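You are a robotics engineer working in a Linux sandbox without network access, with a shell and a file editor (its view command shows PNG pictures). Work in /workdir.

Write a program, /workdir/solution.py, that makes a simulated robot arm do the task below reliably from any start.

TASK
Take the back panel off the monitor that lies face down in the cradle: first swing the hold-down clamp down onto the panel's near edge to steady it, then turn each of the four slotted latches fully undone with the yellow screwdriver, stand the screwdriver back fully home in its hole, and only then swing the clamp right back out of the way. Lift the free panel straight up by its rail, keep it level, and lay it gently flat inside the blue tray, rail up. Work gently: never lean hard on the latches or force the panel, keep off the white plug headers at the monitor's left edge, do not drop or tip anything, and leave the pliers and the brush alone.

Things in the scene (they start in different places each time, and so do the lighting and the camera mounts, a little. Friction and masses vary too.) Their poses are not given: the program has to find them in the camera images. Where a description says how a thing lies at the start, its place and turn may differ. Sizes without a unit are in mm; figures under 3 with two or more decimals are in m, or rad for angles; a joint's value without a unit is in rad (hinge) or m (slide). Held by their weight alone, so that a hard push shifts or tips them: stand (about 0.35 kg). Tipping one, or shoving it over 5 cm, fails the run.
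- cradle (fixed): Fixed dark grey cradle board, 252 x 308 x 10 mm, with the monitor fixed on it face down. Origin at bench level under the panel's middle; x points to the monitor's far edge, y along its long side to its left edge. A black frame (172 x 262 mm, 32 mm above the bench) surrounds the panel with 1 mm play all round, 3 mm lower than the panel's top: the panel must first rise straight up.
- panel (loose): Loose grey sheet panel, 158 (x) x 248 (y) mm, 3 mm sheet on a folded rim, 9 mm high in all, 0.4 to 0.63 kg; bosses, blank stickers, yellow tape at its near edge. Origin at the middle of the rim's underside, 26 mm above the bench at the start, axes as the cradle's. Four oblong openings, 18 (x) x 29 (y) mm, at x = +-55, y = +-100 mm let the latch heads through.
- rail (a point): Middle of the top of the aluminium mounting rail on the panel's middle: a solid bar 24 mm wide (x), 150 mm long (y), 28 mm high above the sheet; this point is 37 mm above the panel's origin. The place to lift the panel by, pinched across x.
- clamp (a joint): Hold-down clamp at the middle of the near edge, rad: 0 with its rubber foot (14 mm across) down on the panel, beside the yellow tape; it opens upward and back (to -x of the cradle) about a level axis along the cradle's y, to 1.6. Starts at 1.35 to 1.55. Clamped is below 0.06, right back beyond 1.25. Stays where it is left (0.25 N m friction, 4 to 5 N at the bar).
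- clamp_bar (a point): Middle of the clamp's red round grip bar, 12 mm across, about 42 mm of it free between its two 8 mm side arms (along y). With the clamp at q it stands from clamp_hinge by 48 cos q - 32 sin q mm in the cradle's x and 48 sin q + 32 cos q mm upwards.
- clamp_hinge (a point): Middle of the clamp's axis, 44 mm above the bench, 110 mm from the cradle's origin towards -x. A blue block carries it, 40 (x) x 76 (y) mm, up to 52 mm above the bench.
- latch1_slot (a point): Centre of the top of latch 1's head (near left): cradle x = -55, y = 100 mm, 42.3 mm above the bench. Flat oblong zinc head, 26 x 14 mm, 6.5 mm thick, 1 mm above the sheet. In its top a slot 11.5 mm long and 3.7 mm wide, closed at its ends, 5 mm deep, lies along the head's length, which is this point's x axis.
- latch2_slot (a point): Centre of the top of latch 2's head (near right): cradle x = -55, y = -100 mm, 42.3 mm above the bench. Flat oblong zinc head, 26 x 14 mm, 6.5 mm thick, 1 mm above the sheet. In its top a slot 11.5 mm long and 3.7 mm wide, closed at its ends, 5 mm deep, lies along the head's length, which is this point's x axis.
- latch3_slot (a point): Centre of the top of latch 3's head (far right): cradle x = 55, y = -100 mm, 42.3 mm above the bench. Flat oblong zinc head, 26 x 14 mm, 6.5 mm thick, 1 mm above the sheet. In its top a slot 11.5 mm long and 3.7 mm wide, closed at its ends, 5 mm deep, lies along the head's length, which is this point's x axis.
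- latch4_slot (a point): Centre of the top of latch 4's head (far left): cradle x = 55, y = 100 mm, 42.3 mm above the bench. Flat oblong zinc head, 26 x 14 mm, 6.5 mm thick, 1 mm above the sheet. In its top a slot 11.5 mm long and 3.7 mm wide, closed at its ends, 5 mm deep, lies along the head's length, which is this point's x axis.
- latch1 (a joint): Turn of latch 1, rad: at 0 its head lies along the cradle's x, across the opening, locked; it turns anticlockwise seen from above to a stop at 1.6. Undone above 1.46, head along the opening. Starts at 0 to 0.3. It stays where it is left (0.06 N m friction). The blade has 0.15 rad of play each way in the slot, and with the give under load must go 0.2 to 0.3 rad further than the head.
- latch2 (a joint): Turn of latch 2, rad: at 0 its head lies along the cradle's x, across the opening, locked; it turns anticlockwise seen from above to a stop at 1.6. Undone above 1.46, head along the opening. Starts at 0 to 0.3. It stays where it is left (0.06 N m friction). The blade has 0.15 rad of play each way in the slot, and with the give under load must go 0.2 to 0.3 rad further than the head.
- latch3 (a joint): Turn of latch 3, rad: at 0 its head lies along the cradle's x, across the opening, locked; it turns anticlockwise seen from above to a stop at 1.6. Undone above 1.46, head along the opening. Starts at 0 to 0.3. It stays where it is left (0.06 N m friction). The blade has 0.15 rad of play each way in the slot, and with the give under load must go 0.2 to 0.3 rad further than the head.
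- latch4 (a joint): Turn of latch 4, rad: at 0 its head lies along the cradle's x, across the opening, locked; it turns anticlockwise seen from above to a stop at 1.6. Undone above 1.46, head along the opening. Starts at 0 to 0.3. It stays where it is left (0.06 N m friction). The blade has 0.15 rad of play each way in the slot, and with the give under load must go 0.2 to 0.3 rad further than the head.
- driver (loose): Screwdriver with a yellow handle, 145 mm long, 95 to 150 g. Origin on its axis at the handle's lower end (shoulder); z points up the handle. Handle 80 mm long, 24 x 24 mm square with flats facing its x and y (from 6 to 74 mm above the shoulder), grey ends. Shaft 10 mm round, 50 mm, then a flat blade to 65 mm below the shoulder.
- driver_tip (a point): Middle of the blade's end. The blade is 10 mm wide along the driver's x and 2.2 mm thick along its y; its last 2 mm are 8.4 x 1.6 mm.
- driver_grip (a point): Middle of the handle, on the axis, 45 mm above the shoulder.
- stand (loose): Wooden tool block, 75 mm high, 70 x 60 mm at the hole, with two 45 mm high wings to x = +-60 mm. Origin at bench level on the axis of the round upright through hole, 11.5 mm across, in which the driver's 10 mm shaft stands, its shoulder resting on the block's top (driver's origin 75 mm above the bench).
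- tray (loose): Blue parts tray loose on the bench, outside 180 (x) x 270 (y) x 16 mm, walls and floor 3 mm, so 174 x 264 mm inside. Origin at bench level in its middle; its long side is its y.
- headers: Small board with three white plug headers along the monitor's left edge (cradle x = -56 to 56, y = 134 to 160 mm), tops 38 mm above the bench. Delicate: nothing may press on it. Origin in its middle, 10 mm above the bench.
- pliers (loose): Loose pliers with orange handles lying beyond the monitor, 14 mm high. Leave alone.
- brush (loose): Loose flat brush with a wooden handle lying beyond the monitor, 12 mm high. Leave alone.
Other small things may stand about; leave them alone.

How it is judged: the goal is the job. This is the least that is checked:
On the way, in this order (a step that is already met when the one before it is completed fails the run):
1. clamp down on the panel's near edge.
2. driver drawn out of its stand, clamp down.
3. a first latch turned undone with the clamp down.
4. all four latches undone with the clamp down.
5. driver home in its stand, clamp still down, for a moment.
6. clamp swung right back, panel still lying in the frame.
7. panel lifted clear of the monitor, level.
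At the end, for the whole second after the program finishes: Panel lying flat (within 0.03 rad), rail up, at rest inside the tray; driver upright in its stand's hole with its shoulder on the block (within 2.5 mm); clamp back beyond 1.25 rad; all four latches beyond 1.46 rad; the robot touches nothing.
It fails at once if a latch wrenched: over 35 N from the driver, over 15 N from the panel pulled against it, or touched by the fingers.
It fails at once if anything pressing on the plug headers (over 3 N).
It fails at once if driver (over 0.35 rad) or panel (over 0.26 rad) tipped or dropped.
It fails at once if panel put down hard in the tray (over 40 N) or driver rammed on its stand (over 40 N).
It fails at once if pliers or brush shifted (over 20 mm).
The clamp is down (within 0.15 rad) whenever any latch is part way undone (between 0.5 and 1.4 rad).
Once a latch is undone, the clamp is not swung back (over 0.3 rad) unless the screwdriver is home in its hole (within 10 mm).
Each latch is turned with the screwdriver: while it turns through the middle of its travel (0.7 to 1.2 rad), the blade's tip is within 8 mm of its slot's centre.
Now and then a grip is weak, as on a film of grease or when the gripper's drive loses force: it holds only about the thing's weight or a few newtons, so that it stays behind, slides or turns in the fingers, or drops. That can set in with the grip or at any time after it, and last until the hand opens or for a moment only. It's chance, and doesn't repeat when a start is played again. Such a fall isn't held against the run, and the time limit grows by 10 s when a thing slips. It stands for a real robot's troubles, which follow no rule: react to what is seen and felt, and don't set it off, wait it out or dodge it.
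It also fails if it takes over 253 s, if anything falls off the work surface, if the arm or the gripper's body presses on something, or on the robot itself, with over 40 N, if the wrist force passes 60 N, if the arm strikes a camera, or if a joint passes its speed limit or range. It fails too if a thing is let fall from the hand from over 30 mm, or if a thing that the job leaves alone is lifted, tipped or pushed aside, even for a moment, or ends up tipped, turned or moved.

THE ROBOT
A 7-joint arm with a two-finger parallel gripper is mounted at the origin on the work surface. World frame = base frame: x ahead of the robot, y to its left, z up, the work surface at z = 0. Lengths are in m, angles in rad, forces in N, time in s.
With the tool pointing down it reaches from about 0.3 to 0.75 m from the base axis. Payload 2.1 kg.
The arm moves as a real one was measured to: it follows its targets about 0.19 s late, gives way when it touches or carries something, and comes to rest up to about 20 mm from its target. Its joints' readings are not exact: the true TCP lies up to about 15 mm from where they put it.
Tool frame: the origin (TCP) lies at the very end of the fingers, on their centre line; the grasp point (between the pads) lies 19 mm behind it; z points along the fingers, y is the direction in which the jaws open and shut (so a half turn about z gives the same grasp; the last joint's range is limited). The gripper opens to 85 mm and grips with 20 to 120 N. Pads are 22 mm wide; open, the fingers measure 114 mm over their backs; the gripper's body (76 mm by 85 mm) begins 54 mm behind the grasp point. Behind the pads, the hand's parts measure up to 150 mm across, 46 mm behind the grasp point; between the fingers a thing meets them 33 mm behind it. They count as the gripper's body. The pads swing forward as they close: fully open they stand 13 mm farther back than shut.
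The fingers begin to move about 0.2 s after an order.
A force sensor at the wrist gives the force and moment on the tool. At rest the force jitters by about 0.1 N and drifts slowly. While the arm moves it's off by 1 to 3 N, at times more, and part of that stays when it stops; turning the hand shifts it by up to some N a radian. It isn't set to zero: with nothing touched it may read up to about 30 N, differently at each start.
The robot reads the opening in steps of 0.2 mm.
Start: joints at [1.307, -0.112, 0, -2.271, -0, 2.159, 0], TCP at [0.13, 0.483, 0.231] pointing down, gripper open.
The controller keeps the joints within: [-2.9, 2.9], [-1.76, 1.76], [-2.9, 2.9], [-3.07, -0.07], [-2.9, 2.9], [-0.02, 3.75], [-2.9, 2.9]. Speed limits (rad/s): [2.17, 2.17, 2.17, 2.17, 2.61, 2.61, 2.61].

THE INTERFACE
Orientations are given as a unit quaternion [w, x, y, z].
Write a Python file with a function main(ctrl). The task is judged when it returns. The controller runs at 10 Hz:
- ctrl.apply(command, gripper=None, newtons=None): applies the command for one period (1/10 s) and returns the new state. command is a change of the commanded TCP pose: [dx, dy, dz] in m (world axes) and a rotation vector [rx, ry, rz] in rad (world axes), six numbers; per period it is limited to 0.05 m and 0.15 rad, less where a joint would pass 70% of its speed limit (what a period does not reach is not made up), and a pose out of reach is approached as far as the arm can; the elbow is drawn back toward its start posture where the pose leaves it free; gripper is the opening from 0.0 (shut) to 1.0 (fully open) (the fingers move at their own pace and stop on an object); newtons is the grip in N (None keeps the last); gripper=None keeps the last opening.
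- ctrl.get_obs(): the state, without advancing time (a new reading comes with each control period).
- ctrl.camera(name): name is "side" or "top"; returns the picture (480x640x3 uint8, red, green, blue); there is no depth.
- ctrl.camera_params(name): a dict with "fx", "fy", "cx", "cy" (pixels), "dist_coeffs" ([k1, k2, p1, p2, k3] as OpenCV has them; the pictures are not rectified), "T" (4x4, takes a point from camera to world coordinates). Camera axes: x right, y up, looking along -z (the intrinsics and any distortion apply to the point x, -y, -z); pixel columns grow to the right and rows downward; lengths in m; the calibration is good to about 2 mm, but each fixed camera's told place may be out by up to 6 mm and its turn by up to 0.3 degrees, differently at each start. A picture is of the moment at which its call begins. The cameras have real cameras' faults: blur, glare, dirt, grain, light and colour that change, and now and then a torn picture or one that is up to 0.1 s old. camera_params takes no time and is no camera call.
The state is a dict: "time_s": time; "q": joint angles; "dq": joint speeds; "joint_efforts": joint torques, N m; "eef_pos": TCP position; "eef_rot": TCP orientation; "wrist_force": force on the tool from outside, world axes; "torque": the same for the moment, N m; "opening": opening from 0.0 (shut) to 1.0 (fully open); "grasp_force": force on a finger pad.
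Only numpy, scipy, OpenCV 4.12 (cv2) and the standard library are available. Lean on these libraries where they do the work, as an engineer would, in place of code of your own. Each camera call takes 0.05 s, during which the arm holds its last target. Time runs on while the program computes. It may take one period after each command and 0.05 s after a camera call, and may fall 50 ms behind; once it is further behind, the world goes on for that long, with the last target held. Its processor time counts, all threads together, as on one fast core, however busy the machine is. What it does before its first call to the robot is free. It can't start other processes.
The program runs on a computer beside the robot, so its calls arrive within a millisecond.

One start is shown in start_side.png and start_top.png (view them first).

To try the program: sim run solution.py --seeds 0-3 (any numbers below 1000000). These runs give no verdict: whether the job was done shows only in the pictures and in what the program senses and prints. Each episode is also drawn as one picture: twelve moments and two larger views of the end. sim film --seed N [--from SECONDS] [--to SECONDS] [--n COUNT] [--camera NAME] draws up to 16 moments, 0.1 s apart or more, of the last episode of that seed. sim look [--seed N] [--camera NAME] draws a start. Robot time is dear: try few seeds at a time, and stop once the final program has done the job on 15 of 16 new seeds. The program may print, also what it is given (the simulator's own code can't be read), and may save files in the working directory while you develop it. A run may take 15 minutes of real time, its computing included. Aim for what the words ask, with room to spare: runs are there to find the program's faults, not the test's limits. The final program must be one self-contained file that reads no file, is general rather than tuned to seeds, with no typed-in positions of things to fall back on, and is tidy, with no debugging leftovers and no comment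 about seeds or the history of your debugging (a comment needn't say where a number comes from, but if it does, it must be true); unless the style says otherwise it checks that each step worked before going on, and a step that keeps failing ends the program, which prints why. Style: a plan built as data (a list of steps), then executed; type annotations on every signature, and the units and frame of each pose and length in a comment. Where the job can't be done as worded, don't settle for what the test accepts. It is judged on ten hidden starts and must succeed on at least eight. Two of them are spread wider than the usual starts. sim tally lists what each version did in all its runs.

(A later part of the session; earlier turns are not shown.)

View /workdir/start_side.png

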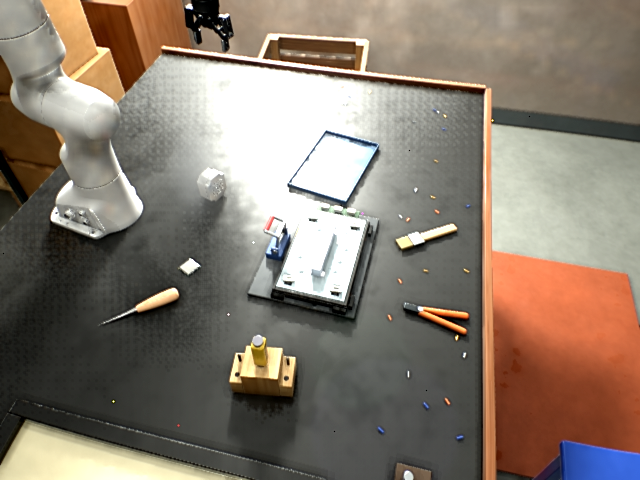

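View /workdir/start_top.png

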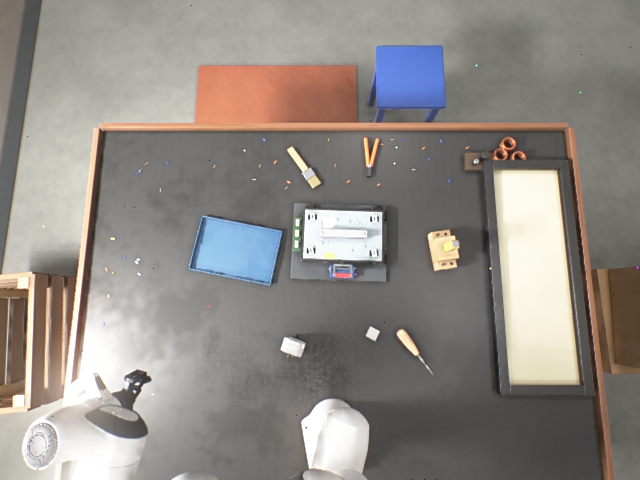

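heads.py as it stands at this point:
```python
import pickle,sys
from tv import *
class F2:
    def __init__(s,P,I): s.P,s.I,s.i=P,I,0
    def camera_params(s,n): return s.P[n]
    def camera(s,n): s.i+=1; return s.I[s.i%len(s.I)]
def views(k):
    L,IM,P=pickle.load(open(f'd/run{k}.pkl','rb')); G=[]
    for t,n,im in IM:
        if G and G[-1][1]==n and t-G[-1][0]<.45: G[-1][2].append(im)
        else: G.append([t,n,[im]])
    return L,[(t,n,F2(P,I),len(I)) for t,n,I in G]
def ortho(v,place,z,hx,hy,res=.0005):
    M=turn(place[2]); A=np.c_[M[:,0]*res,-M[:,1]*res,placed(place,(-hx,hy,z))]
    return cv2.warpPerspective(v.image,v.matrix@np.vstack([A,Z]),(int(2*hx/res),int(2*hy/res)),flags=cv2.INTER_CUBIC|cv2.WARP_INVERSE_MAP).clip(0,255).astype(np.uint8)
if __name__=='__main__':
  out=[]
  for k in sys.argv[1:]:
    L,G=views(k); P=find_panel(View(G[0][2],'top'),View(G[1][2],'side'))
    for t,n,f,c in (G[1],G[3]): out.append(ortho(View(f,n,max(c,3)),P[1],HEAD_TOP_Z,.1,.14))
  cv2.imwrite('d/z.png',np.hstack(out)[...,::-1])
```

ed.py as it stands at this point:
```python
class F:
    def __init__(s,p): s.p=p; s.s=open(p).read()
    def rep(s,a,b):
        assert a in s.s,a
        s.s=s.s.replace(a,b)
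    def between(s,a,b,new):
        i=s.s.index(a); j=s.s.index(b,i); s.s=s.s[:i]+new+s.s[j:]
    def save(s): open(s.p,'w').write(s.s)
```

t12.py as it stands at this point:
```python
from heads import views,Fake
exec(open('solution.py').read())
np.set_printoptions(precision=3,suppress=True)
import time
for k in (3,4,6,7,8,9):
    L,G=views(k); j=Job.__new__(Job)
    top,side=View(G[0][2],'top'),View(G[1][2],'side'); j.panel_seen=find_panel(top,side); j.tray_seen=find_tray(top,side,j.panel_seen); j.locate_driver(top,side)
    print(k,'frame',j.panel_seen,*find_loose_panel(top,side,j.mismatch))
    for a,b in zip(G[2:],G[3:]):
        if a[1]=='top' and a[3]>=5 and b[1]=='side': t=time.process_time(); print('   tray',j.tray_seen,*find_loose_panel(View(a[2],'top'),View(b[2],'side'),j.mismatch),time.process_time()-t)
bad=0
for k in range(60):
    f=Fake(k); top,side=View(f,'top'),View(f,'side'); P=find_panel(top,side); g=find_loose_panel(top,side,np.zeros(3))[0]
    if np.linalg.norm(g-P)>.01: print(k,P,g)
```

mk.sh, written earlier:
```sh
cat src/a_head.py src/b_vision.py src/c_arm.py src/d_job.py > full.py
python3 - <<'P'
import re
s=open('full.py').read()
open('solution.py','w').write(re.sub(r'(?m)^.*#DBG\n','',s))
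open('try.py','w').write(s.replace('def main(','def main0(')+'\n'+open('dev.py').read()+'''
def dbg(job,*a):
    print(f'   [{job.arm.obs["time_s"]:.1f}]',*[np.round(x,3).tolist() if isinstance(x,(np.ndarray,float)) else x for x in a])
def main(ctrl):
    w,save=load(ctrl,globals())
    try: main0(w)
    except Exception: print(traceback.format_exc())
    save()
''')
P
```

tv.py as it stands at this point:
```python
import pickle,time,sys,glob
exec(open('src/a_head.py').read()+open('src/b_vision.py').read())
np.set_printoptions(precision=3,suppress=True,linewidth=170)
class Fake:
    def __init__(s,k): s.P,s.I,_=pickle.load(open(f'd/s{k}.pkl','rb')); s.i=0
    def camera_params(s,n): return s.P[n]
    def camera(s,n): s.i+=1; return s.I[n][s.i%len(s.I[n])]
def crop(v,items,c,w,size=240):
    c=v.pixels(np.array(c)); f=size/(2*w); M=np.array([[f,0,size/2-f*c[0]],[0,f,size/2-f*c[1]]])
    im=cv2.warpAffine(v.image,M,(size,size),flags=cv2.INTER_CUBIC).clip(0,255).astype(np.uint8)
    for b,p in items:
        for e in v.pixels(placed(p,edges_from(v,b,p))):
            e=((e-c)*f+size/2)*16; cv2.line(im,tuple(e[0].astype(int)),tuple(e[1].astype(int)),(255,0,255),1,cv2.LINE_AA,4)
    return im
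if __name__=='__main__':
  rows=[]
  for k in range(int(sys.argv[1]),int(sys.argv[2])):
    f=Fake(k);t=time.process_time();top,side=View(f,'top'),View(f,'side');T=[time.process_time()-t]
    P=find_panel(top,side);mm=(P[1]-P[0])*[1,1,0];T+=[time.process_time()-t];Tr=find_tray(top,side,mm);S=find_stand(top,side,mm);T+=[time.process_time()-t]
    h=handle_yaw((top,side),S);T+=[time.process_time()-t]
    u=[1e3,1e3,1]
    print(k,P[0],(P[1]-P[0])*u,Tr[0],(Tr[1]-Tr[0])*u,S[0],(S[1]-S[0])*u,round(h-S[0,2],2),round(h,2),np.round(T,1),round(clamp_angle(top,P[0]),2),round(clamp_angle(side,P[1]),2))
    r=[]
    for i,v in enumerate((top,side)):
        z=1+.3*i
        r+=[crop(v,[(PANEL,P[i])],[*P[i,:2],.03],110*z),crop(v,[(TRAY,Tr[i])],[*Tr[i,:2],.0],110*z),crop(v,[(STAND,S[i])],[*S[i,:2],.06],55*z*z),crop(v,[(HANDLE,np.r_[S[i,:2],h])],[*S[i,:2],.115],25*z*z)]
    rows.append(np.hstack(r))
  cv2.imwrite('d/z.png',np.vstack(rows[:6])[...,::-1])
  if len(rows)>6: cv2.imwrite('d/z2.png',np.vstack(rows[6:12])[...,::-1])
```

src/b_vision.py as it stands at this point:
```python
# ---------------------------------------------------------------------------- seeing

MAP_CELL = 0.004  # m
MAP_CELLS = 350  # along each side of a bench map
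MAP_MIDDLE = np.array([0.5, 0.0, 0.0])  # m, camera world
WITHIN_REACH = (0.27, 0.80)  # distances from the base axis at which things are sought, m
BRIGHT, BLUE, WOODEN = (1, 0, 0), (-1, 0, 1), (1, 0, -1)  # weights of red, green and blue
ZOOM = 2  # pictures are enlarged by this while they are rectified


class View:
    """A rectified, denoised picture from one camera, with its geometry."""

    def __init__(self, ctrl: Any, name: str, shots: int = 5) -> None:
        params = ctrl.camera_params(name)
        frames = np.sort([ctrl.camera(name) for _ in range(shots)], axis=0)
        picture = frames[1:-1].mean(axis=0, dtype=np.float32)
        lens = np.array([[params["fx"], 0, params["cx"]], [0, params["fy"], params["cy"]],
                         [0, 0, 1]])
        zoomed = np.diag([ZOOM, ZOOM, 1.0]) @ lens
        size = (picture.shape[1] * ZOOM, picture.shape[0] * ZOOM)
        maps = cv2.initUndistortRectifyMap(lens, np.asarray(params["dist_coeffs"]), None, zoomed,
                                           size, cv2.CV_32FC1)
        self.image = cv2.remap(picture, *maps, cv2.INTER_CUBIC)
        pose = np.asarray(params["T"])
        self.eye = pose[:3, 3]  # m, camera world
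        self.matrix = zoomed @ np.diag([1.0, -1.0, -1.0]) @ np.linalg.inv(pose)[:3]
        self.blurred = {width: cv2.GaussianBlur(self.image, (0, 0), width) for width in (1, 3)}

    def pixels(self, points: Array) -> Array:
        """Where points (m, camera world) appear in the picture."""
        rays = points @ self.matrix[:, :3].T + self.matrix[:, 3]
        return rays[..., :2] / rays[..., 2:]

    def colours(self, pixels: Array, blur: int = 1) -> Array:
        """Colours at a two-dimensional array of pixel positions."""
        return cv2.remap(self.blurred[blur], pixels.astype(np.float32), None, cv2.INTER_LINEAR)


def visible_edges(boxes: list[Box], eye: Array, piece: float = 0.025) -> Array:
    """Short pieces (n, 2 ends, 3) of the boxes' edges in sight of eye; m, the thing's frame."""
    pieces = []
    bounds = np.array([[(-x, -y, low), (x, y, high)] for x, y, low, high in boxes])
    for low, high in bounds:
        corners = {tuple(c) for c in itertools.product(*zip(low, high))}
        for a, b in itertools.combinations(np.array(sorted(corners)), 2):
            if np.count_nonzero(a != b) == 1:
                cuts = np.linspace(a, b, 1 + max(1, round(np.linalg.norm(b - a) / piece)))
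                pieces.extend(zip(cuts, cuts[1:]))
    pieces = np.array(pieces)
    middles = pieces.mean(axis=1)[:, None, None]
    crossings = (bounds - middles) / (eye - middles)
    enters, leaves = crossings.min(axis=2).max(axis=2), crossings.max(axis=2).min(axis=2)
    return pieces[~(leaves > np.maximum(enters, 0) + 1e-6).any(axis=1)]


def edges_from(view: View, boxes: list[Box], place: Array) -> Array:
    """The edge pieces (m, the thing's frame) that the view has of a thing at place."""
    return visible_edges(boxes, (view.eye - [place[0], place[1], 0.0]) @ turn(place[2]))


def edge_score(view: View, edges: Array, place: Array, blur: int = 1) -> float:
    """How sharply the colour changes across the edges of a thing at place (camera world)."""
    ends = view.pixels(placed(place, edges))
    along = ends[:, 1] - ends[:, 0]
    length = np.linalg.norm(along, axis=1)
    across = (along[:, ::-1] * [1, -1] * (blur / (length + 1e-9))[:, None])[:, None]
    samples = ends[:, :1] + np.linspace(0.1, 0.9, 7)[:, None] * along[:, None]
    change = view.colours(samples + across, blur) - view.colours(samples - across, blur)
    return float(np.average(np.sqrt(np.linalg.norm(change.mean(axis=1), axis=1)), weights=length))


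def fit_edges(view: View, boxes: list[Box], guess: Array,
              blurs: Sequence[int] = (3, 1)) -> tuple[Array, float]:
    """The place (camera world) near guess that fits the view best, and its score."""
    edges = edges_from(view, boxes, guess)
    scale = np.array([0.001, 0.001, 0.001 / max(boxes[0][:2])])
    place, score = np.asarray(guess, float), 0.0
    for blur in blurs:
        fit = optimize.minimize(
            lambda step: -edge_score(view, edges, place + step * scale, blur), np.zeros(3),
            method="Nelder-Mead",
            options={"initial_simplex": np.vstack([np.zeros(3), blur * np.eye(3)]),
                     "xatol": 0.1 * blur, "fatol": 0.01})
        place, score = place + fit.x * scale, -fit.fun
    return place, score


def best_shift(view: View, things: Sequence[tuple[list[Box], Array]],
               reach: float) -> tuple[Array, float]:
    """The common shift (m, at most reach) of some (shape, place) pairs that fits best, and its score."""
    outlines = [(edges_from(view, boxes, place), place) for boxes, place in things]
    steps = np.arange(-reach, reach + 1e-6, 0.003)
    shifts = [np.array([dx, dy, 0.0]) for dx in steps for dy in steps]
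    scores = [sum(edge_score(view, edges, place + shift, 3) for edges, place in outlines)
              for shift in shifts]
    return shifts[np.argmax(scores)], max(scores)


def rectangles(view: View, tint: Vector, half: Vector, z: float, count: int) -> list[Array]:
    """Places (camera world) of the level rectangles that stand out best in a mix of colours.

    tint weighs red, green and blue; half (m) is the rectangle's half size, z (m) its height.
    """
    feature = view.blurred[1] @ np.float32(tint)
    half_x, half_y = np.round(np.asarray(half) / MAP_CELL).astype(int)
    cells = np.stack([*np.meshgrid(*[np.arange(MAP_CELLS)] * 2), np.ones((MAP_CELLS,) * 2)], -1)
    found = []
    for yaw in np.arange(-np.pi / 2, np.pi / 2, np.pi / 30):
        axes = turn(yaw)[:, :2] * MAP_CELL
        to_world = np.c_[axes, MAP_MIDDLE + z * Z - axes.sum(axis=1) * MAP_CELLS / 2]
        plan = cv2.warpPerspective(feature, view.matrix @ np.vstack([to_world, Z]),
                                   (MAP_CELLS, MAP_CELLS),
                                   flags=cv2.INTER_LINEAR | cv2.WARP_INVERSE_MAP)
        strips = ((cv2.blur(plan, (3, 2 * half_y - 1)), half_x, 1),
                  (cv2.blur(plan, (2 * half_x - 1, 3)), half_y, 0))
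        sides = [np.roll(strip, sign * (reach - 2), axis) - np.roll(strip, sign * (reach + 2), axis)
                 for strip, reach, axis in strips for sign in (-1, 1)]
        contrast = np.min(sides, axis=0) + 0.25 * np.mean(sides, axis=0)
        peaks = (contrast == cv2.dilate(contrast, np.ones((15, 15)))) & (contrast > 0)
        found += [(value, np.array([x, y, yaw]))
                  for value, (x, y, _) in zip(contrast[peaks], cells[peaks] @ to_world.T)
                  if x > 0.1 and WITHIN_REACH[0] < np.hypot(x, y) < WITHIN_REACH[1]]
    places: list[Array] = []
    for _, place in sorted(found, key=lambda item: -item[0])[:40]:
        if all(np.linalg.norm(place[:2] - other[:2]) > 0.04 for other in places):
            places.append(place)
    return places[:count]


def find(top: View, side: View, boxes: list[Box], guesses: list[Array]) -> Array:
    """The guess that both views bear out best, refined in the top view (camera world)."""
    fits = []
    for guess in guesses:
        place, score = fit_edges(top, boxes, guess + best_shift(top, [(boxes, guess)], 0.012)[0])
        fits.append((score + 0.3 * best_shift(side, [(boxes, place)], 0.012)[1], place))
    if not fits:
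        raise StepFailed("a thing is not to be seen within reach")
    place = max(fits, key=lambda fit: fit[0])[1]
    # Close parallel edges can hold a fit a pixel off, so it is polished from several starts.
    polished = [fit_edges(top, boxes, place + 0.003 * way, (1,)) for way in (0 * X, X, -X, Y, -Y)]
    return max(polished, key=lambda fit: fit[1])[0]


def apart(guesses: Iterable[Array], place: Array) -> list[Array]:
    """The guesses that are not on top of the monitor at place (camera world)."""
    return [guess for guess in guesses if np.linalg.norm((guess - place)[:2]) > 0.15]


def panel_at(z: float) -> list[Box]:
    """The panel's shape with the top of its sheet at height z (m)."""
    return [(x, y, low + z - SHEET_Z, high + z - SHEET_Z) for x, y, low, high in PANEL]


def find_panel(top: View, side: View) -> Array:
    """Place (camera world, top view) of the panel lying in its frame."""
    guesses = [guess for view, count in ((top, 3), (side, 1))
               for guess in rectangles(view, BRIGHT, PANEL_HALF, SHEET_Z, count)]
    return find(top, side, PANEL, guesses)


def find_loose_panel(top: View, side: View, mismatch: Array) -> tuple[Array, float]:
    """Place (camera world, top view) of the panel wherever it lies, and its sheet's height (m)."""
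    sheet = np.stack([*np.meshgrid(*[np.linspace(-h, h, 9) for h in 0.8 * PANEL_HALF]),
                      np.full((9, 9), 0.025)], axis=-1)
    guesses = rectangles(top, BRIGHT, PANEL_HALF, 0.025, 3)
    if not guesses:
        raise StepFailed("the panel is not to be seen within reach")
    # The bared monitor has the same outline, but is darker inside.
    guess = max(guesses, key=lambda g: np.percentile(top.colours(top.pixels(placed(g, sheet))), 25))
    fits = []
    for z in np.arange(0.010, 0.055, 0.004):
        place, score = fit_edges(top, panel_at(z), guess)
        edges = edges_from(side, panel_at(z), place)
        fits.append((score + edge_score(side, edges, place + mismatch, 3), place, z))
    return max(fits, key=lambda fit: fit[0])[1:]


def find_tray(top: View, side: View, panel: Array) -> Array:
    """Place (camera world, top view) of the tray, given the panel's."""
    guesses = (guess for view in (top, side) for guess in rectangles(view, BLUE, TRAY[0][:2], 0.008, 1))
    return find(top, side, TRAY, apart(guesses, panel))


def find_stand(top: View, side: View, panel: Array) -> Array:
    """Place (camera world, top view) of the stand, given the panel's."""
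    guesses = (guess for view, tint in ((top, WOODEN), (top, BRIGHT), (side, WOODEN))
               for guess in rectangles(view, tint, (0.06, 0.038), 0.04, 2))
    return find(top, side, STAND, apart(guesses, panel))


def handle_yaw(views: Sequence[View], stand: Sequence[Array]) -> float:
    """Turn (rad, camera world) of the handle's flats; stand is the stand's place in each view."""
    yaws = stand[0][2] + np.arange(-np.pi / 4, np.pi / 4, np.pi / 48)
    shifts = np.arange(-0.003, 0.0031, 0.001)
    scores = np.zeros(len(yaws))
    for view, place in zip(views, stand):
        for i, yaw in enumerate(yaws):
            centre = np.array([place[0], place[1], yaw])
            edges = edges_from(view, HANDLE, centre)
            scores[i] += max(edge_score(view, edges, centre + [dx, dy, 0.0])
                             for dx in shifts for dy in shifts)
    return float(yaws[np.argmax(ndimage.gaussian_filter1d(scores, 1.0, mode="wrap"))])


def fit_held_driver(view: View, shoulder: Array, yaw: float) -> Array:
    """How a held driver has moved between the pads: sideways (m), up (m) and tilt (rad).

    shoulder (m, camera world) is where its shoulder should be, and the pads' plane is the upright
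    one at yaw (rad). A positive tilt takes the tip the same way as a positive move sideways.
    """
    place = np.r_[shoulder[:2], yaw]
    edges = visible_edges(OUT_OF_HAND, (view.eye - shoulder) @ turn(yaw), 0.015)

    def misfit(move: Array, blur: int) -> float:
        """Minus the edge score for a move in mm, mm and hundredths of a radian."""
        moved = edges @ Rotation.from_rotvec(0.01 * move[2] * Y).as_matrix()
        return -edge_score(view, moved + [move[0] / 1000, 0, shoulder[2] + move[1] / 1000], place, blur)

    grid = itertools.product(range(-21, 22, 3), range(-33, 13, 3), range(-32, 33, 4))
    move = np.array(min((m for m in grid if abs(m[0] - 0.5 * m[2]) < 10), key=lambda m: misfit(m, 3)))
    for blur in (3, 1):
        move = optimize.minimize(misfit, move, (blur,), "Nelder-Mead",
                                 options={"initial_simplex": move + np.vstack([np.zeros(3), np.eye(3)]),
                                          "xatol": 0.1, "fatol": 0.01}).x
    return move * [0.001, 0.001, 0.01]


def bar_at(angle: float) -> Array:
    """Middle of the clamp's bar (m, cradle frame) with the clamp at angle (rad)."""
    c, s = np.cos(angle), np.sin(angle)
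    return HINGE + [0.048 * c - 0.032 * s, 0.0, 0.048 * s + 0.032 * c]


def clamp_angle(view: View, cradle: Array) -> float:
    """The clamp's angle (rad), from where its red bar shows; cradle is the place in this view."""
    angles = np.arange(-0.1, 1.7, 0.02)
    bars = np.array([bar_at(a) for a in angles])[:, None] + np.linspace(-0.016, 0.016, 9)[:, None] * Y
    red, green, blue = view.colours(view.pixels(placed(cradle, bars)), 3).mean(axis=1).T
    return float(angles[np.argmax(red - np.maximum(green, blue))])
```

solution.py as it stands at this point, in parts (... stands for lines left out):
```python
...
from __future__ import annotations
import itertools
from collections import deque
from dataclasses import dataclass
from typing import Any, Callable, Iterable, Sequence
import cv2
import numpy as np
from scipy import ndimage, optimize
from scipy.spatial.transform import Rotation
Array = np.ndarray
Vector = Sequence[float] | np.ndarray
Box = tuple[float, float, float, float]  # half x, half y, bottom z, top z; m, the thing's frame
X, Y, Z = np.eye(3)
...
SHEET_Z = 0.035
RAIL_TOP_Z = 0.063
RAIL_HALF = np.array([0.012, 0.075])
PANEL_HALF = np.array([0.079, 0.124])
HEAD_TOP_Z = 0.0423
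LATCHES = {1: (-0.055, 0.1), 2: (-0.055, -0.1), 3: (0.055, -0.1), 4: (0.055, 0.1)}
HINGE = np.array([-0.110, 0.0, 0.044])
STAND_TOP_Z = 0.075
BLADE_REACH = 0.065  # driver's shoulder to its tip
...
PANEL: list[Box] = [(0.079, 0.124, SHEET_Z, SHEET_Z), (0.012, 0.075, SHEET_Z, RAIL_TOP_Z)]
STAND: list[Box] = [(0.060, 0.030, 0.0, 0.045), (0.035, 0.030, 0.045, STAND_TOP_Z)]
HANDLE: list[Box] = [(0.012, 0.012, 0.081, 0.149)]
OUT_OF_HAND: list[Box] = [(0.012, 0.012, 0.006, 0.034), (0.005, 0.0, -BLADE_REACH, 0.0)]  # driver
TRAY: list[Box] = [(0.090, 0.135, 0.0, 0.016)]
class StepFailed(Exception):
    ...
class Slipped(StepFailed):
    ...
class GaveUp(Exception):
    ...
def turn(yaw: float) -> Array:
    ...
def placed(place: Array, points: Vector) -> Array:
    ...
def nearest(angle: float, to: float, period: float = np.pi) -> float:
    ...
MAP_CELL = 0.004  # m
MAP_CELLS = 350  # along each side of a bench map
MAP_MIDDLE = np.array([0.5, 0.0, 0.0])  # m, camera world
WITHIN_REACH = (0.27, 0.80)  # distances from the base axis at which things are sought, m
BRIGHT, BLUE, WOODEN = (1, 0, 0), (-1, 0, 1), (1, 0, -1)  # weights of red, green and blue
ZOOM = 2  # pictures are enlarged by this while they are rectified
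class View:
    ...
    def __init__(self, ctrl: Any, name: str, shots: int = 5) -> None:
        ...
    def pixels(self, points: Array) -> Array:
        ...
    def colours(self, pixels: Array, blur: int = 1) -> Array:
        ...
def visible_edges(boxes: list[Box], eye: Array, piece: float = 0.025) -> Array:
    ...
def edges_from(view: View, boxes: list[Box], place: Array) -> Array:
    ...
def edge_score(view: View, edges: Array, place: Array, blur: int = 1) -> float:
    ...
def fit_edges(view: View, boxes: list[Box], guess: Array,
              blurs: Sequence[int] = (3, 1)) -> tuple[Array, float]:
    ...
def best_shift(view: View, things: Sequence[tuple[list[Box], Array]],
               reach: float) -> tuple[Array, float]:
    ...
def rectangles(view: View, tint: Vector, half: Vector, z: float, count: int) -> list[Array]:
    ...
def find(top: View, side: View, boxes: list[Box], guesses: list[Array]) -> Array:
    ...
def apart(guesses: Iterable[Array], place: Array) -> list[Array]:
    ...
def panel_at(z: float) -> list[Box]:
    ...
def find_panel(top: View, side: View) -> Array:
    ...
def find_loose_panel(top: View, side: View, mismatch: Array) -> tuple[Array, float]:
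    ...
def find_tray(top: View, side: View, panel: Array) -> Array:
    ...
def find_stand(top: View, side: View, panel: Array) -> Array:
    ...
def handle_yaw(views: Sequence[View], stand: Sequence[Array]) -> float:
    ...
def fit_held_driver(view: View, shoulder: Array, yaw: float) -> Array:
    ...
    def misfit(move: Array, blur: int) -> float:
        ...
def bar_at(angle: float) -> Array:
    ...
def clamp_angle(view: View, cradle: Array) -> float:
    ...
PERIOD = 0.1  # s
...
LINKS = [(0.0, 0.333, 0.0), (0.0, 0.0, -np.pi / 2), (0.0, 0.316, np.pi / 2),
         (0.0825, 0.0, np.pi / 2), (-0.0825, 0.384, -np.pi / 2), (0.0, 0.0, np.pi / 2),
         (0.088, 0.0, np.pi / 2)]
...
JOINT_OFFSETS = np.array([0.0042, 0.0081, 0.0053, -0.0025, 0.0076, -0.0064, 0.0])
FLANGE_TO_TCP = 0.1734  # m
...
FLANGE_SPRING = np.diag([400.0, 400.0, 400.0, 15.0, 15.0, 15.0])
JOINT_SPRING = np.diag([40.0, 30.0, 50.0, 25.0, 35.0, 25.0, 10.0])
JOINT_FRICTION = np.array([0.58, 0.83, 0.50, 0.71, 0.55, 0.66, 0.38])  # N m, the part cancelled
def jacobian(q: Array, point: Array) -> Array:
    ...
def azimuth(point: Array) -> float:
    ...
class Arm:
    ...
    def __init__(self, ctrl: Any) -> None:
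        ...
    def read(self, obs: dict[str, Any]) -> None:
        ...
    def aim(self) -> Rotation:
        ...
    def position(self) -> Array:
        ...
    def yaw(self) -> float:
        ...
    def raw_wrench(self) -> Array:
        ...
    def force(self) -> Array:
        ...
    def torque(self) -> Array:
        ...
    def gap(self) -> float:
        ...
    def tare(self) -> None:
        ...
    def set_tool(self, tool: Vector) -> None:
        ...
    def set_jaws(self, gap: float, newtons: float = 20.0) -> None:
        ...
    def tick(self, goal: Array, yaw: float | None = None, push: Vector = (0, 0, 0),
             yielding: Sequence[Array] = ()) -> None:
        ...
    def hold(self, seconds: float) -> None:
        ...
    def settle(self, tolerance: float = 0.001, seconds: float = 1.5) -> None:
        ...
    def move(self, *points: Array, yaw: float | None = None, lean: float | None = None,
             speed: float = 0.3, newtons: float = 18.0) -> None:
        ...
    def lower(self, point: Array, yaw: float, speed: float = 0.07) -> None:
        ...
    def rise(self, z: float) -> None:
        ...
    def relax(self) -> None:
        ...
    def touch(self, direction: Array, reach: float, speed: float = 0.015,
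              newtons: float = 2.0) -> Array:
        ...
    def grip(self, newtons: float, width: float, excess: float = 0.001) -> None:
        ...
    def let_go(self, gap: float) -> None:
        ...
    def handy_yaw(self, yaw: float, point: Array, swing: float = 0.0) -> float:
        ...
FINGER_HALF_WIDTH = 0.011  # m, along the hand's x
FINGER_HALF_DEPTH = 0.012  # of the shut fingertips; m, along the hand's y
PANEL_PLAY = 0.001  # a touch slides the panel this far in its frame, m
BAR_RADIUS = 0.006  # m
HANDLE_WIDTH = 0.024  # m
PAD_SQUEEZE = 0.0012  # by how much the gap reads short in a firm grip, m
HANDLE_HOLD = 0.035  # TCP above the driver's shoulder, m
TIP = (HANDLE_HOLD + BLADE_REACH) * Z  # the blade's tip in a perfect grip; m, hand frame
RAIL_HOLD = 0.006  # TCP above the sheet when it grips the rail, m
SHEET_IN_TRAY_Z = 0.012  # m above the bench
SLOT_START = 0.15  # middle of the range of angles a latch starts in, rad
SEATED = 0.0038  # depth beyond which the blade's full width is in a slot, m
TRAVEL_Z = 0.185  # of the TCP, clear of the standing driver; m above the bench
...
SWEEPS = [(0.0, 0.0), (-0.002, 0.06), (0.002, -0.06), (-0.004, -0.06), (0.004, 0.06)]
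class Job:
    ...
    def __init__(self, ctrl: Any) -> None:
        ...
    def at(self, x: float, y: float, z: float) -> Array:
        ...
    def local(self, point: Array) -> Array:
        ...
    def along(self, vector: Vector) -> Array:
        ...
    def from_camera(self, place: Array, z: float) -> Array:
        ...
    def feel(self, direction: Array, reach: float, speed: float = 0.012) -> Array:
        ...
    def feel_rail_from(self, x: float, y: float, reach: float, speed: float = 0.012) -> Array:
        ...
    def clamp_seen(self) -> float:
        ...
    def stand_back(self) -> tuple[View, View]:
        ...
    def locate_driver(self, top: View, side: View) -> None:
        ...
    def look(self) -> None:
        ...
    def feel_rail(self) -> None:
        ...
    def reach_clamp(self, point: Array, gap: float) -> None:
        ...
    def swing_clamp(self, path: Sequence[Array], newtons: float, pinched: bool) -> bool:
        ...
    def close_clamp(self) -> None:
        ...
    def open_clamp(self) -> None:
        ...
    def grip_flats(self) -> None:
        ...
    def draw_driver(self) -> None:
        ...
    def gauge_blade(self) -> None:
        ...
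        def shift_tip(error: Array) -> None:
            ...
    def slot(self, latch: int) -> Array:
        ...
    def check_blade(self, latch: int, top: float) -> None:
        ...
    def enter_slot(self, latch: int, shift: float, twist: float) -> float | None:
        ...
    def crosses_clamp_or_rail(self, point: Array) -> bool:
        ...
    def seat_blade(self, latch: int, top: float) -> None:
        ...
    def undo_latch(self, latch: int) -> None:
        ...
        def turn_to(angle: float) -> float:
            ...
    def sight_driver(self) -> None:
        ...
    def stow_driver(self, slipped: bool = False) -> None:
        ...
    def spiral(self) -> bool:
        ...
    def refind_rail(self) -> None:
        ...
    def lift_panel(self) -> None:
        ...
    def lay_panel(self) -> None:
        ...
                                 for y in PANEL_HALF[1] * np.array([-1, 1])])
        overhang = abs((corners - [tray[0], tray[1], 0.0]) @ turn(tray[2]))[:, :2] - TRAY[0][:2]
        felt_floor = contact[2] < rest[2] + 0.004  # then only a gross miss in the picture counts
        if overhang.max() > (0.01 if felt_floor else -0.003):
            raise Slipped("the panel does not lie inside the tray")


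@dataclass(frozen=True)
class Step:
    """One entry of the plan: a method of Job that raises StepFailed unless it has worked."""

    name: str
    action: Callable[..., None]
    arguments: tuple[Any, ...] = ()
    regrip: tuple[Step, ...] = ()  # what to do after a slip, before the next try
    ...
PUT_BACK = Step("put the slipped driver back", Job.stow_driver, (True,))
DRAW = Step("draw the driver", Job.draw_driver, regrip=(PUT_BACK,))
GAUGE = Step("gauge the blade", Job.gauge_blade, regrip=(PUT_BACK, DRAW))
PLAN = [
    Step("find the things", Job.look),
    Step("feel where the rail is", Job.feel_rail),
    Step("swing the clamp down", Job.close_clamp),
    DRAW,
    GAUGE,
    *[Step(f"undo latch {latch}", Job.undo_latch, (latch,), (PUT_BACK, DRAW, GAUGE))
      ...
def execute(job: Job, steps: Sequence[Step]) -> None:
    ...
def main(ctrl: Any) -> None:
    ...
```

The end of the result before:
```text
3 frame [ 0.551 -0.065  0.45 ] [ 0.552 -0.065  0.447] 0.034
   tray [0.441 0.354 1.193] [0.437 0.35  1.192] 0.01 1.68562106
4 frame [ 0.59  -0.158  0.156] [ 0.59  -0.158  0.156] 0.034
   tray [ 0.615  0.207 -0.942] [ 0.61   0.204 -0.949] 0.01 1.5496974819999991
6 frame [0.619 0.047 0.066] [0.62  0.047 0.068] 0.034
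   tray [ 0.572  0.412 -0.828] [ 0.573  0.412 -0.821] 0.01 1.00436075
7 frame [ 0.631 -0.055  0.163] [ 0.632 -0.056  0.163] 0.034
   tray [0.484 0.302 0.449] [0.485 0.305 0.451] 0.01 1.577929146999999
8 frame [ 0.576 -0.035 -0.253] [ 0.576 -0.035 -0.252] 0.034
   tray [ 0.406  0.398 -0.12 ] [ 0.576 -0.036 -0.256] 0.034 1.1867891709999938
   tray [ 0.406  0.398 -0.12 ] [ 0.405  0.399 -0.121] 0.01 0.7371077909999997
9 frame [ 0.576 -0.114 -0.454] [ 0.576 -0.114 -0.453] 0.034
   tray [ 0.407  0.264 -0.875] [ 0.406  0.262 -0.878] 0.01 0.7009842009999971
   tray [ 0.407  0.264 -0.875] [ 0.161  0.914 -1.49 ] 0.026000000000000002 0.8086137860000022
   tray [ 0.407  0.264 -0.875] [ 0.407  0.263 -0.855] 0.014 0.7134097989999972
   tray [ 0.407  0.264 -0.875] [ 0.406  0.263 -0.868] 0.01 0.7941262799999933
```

```bash
cd /workdir; cat > t13.py <<'E'
from heads import views,Fake
exec(open('solution.py').read())
np.set_printoptions(precision=3,suppress=True)
sheet = np.stack([*np.meshgrid(*[np.linspace(-h, h, 9) for h in 0.8 * PANEL_HALF]),np.full((9, 9), 0.025)], axis=-1)
for k in (3,4,6,9):
    L,G=views(k)
    for a in G[2:]:
        if a[1]=='top' and a[3]>=5:
            top=View(a[2],'top'); print(k,round(a[0]))
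            for g in rectangles(top,BRIGHT,PANEL_HALF,.025,3):
                p,s=fit_edges(top,panel_at(.02),g); print('   ',g,round(s,1),np.percentile(top.colours(top.pixels(placed(g, sheet))), [10,25]).round())
E
python3 t13.py
```

```text
3 154
    [0.434 0.344 1.152] 9.4 [143. 231.]
    [ 0.552 -0.078  0.419] 3.6 [78. 84.]
    [0.279 0.673 1.361] 2.2 [197. 221.]
4 180
    [ 0.606  0.201 -0.942] 10.1 [169. 217.]
    [ 0.686  0.117 -0.733] 3.5 [ 78. 100.]
    [ 0.627  0.166 -1.466] 3.5 [ 81. 150.]
6 168
    [ 0.569  0.407 -0.838] 9.1 [199. 244.]
    [0.612 0.044 0.105] 4.4 [131. 138.]
    [ 0.537  0.438 -0.314] 2.8 [122. 153.]
9 168
    [ 0.403  0.257 -0.838] 3.9 [247. 255.]
    [ 0.517 -0.098 -0.524] 3.1 [165. 175.]
    [ 0.168  0.769 -0.419] 1.6 [202. 219.]
9 186
    [ 0.517 -0.098 -0.524] 3.2 [178. 188.]
    [ 0.571 -0.124 -0.524] 3.0 [182. 191.]
    [ 0.305  0.722 -0.419] 2.5 [238. 245.]
9 201
    [ 0.403  0.257 -0.838] 4.4 [246. 255.]
    [ 0.517 -0.098 -0.524] 2.9 [187. 196.]
    [ 0.149 -0.77  -1.257] 2.2 [148. 156.]
9 231
    [ 0.406  0.26  -0.838] 4.9 [242. 254.]
    [ 0.517 -0.098 -0.524] 3.1 [160. 171.]
    [ 0.168  0.769 -0.419] 1.6 [197. 216.]
```

```bash
cd /workdir; python3 - <<'E'
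from ed import F
f=F('src/b_vision.py')
f.between('    guesses = rectangles(top, BRIGHT, PANEL_HALF, 0.025, 3)','def find_tray','''
    def fit(guess: Array, z: float) -> tuple[float, Array, float]:
        """Score, place and height of the fit at sheet height z (m)."""
        place, score = fit_edges(top, panel_at(z), guess)
        score += edge_score(side, edges_from(side, panel_at(z), place), place + mismatch, 3)
        # The bared monitor has the same outline, but is darker inside.
        return score * np.percentile(top.colours(top.pixels(placed(place, sheet))), 25), place, z

    rough = [fit(guess, z) for z in (0.012, SHEET_Z) for view in (top, side)
             for guess in rectangles(view, BRIGHT, PANEL_HALF, z, 2)]
    if not rough:
        raise StepFailed("the panel is not to be seen within reach")
    guess = max(rough, key=lambda result: result[0])[1]
    fine = [fit(guess, z) for z in np.arange(0.012, 0.053, 0.005)]
    return max(fine, key=lambda result: result[0])[1:]


''')
f.rep("np.full((9, 9), 0.025)], axis=-1)\n\n","np.full((9, 9), 0.025)], axis=-1)\n\n")
f.save()
E
sh mk.sh; python3 t12.py
cat > inj.py <<'E'
import sys
base=open('try.py').read()
A='''
_hy=handle_yaw
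def handle_yaw(*a): return _hy(*a)+np.pi/2+0.2      # wrong flats and askew
_ul=Job.undo_latch; done=[]
def ul(job,n):
    if n==3 and not done:                           # really tilt the driver in a 20 N grip
        done.append(1); a=job.arm; p0=job.feel_rail_from(0.03,0.0,0.025); a.set_jaws(0,20); a.hold(.5)
        d=a.rotation.apply(X); d[2]=0; d*=-np.sign(d@job.along(X)); g=a.goal
        for i in range(45):
            a.tick(g-job.along(X)*.0006*i,push=-job.along(X)*.25*i)
            if job.local(a.position)[0]<p0[0]-.016: break
        dbg(job,'INJECT pushed',i,(job.local(a.position)-p0)*1e3,a.force); a.relax(); a.trim[:2]=0; a.set_jaws(0,100); a.move(a.goal+job.along(X)*.02)
        raise Slipped('injected')
    _ul(job,n)
_lp=Job.lay_panel; dropped=[]
def lp(job):
    if not dropped:                                 # lose the panel over the bench/tray edge
        dropped.append(1); a=job.arm; r=job.from_camera(job.tray_seen,.06)+[.025,.02,0]
        a.move(np.r_[r[:2],a.goal[2]],r,yaw=a.handy_yaw(job.tray_seen[2]+np.pi/2+.3,r)); h=a.held; a.set_jaws(.04); a.held=h; a.hold(1)
    _lp(job)
import dataclasses
'''
def patch(which):
    return base.replace('@dataclass(frozen=True)',A.replace('def handle_yaw(*a): return _hy(*a)+np.pi/2+0.2','def handle_yaw(*a): return _hy(*a)+%s'%which[0])+which[1]+'\n@dataclass(frozen=True)',1)
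open('injA.py','w').write(patch(('0','Job.undo_latch=ul')))
open('injB.py','w').write(patch(('np.pi/2+0.2','Job.lay_panel=lp')))
E
python3 inj.py; (sim run injA.py --seeds 12-12 & sim run injB.py --seeds 13-13; wait) | grep -v "feel \[\| in \[\|seated\|turned"
```

```text
3 frame [ 0.551 -0.065  0.45 ] [ 0.552 -0.065  0.447] 0.032
   tray [0.441 0.354 1.193] [0.437 0.35  1.191] 0.012 2.8400615019999993
4 frame [ 0.59  -0.158  0.156] [ 0.591 -0.158  0.156] 0.032
   tray [ 0.615  0.207 -0.942] [ 0.61   0.204 -0.949] 0.012 1.8765163670000007
6 frame [0.619 0.047 0.066] [0.619 0.047 0.067] 0.037000000000000005
   tray [ 0.572  0.412 -0.828] [ 0.572  0.412 -0.82 ] 0.012 1.7109589750000005
7 frame [ 0.631 -0.055  0.163] [ 0.632 -0.056  0.163] 0.032
   tray [0.484 0.302 0.449] [0.485 0.304 0.451] 0.012 2.7615025259999975
8 frame [ 0.576 -0.035 -0.253] [ 0.576 -0.035 -0.252] 0.032
   tray [ 0.406  0.398 -0.12 ] [ 0.576 -0.036 -0.257] 0.032 1.8803782840000025
   tray [ 0.406  0.398 -0.12 ] [ 0.405  0.398 -0.122] 0.012 1.7261093410000043
9 frame [ 0.576 -0.114 -0.454] [ 0.575 -0.114 -0.454] 0.037000000000000005
   tray [ 0.407  0.264 -0.875] [ 0.406  0.262 -0.877] 0.012 1.7698196710000005
   tray [ 0.407  0.264 -0.875] [ 0.406  0.262 -0.855] 0.012 1.6774856930000013
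   tray [ 0.407  0.264 -0.875] [ 0.407  0.263 -0.853] 0.012 1.9563873529999967
   tray [ 0.407  0.264 -0.875] [ 0.406  0.263 -0.869] 0.012 1.6848264260000008
35 [ 0.56  -0.115 -0.223] [ 0.568 -0.099 -0.224]
seed 12: ran (183.0 s, 2.45 s of it while the program computed)
  peaks (forces smoothed over 0.04 s; joint_speed as a share of its limit): {'wrist_N': 24.78, 'joint_speed': 0.5}
  printed:
       [0.0] [0.622, -0.017, -0.107] [0.364, -0.336, -0.344] [0.562, 0.392, -0.383] -0.409
       [21.9] cradle [0.135, -2.396, 0.0] -0.839
       [31.0] clamp True [-80.544, 0.735, 63.45] [-13.388, 5.059, -5.748]
    42 s, draw the driver: poor grip (23.8 mm, 15 N)
       [44.3] askew 0.001
       [44.3] grip 22.825 97.794 [0.071, 0.227, -1.506] [1.086, -0.356, 0.448]
       [45.2] proof [-0.688, 0.478, -0.647]
       [48.5] lifted 22.825 [0.249, 0.278, -0.892]
       [67.7] tool [-0.116, 0.218, 99.769] width 32.483
       [71.3] land 1 [1.836, -3.306, 0.029] [0.0, 0.0, 0.0]
       [79.0] load 0.074
       [84.4] land 4 [0.814, -3.394, 0.185] [-1.424, -0.036, 0.0]
       [92.2] load 0.061
       [102.1] INJECT pushed 44 [-6.667, -0.149, 2.297] [24.332, -2.976, -0.878]
    102 s, undo latch 3: the hand ran into something
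       [109.2] land 3 [-0.176, -3.832, 0.232] [-0.31, 0.11, 0.0]
       [116.7] load 0.067
       [122.1] land 2 [2.26, -3.493, 0.081] [0.5, -0.356, 0.0]
       [129.6] load 0.076
       [140.4] stow [-0.117, -0.378, -0.345] [-1.506, 1.04, 5.042]
       [149.3] grip 10.946 23.746 [-0.746, -0.145, 0.605] [-61.973, 0.015, 63.801]
       [153.7] clamp False [-141.766, -0.391, 88.79] [7.179, -2.048, 2.372]
       [155.4] clamp seen 1.68
       [161.1] grip 21.66 110.382 [-0.266, 1.38, 1.071] [0.396, 0.359, 0.432]
       [164.7] lifted 21.66 [-0.039, -0.052, -5.471] [0.032, 0.005, -0.017]
       [175.9] down [-0.203, -0.143, 0.566] [-1.033, -0.772, 6.648] [-0.382, 0.43, -0.002]
       [180.7] panel [2.523, 0.463, 3.075]
    Done: the panel lies in the tray.
    log 10
seed 12 drawn, picture: /workdir/pics/film_75_12.png
1 run
seed 13: ran (210.08 s, 3.83 s of it while the program computed)
  peaks (forces smoothed over 0.04 s; joint_speed as a share of its limit): {'wrist_N': 16.37, 'joint_speed': 0.48}
  printed:
       [0.0] [0.635, -0.117, -0.207] [0.484, -0.373, -0.151] [0.483, 0.243, 0.617] 2.078
       [22.5] cradle [-3.837, -1.759, 0.0] -0.695
       [31.8] clamp True [-80.385, 0.006, 63.895] [-14.932, 3.07, -2.725]
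       [43.1] askew 0.104
       [45.3] askew 0.16
       [47.6] askew 0.021
       [47.6] grip 23.29 95.773 [-0.057, -0.566, -1.229] [1.003, -1.453, 1.231]
       [48.5] proof [-0.083, 0.054, -0.267]
       [51.8] lifted 23.29 [-0.117, -0.432, -1.201]
    67 s, gauge the blade: the blade lies across the way it was taken to
       [86.2] tool [-2.953, 0.374, 101.074] width 32.808
       [89.8] land 1 [1.599, -3.42, -0.096] [-0.0, -0.0, 0.0]
       [97.8] load 0.064
       [103.2] land 4 [1.638, -3.239, 0.114] [0.029, 0.233, 0.0]
       [111.3] load 0.065
       [116.7] land 3 [1.254, -2.652, 0.052] [-0.295, 0.534, 0.0]
       [124.7] load 0.071
       [130.2] land 2 [0.123, -2.679, -0.016] [-1.124, 0.643, 0.0]
       [137.9] load 0.057
       [147.4] stow [-0.161, 0.15, -1.208] [-1.055, 1.187, 4.787]
       [155.3] grip 10.946 23.23 [-0.832, 0.117, 0.383] [-61.89, -0.573, 63.429]
       [159.7] clamp False [-141.764, -0.338, 88.407] [6.423, -4.384, 1.998]
       [161.4] clamp seen 1.58
       [167.3] grip 21.66 110.753 [-2.047, 0.837, 1.458] [0.657, 0.236, 0.525]
       [170.9] lifted 21.66 [-0.106, 0.145, -5.684] [0.005, 0.02, -0.009]
    175 s, lay the panel in the tray: the grip gave way (34.9 mm, 0 N)
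       [179.9] panel [0.512, 0.265, 0.926] 0.027
       [191.5] grip 21.66 109.71 [0.577, 0.206, -1.102] [1.259, 0.871, 0.088]
       [195.3] lifted 21.66 [0.014, 0.277, -5.455] [-0.021, 0.008, 0.002]
       [203.1] down [0.555, 0.31, -0.244] [-0.883, -0.64, 5.922] [-0.018, 0.371, 0.028]
       [207.8] panel [0.982, 2.205, 5.771]
    Done: the panel lies in the tray.
    log 11
seed 13 drawn, picture: /workdir/pics/film_76_13.png
1 run
```

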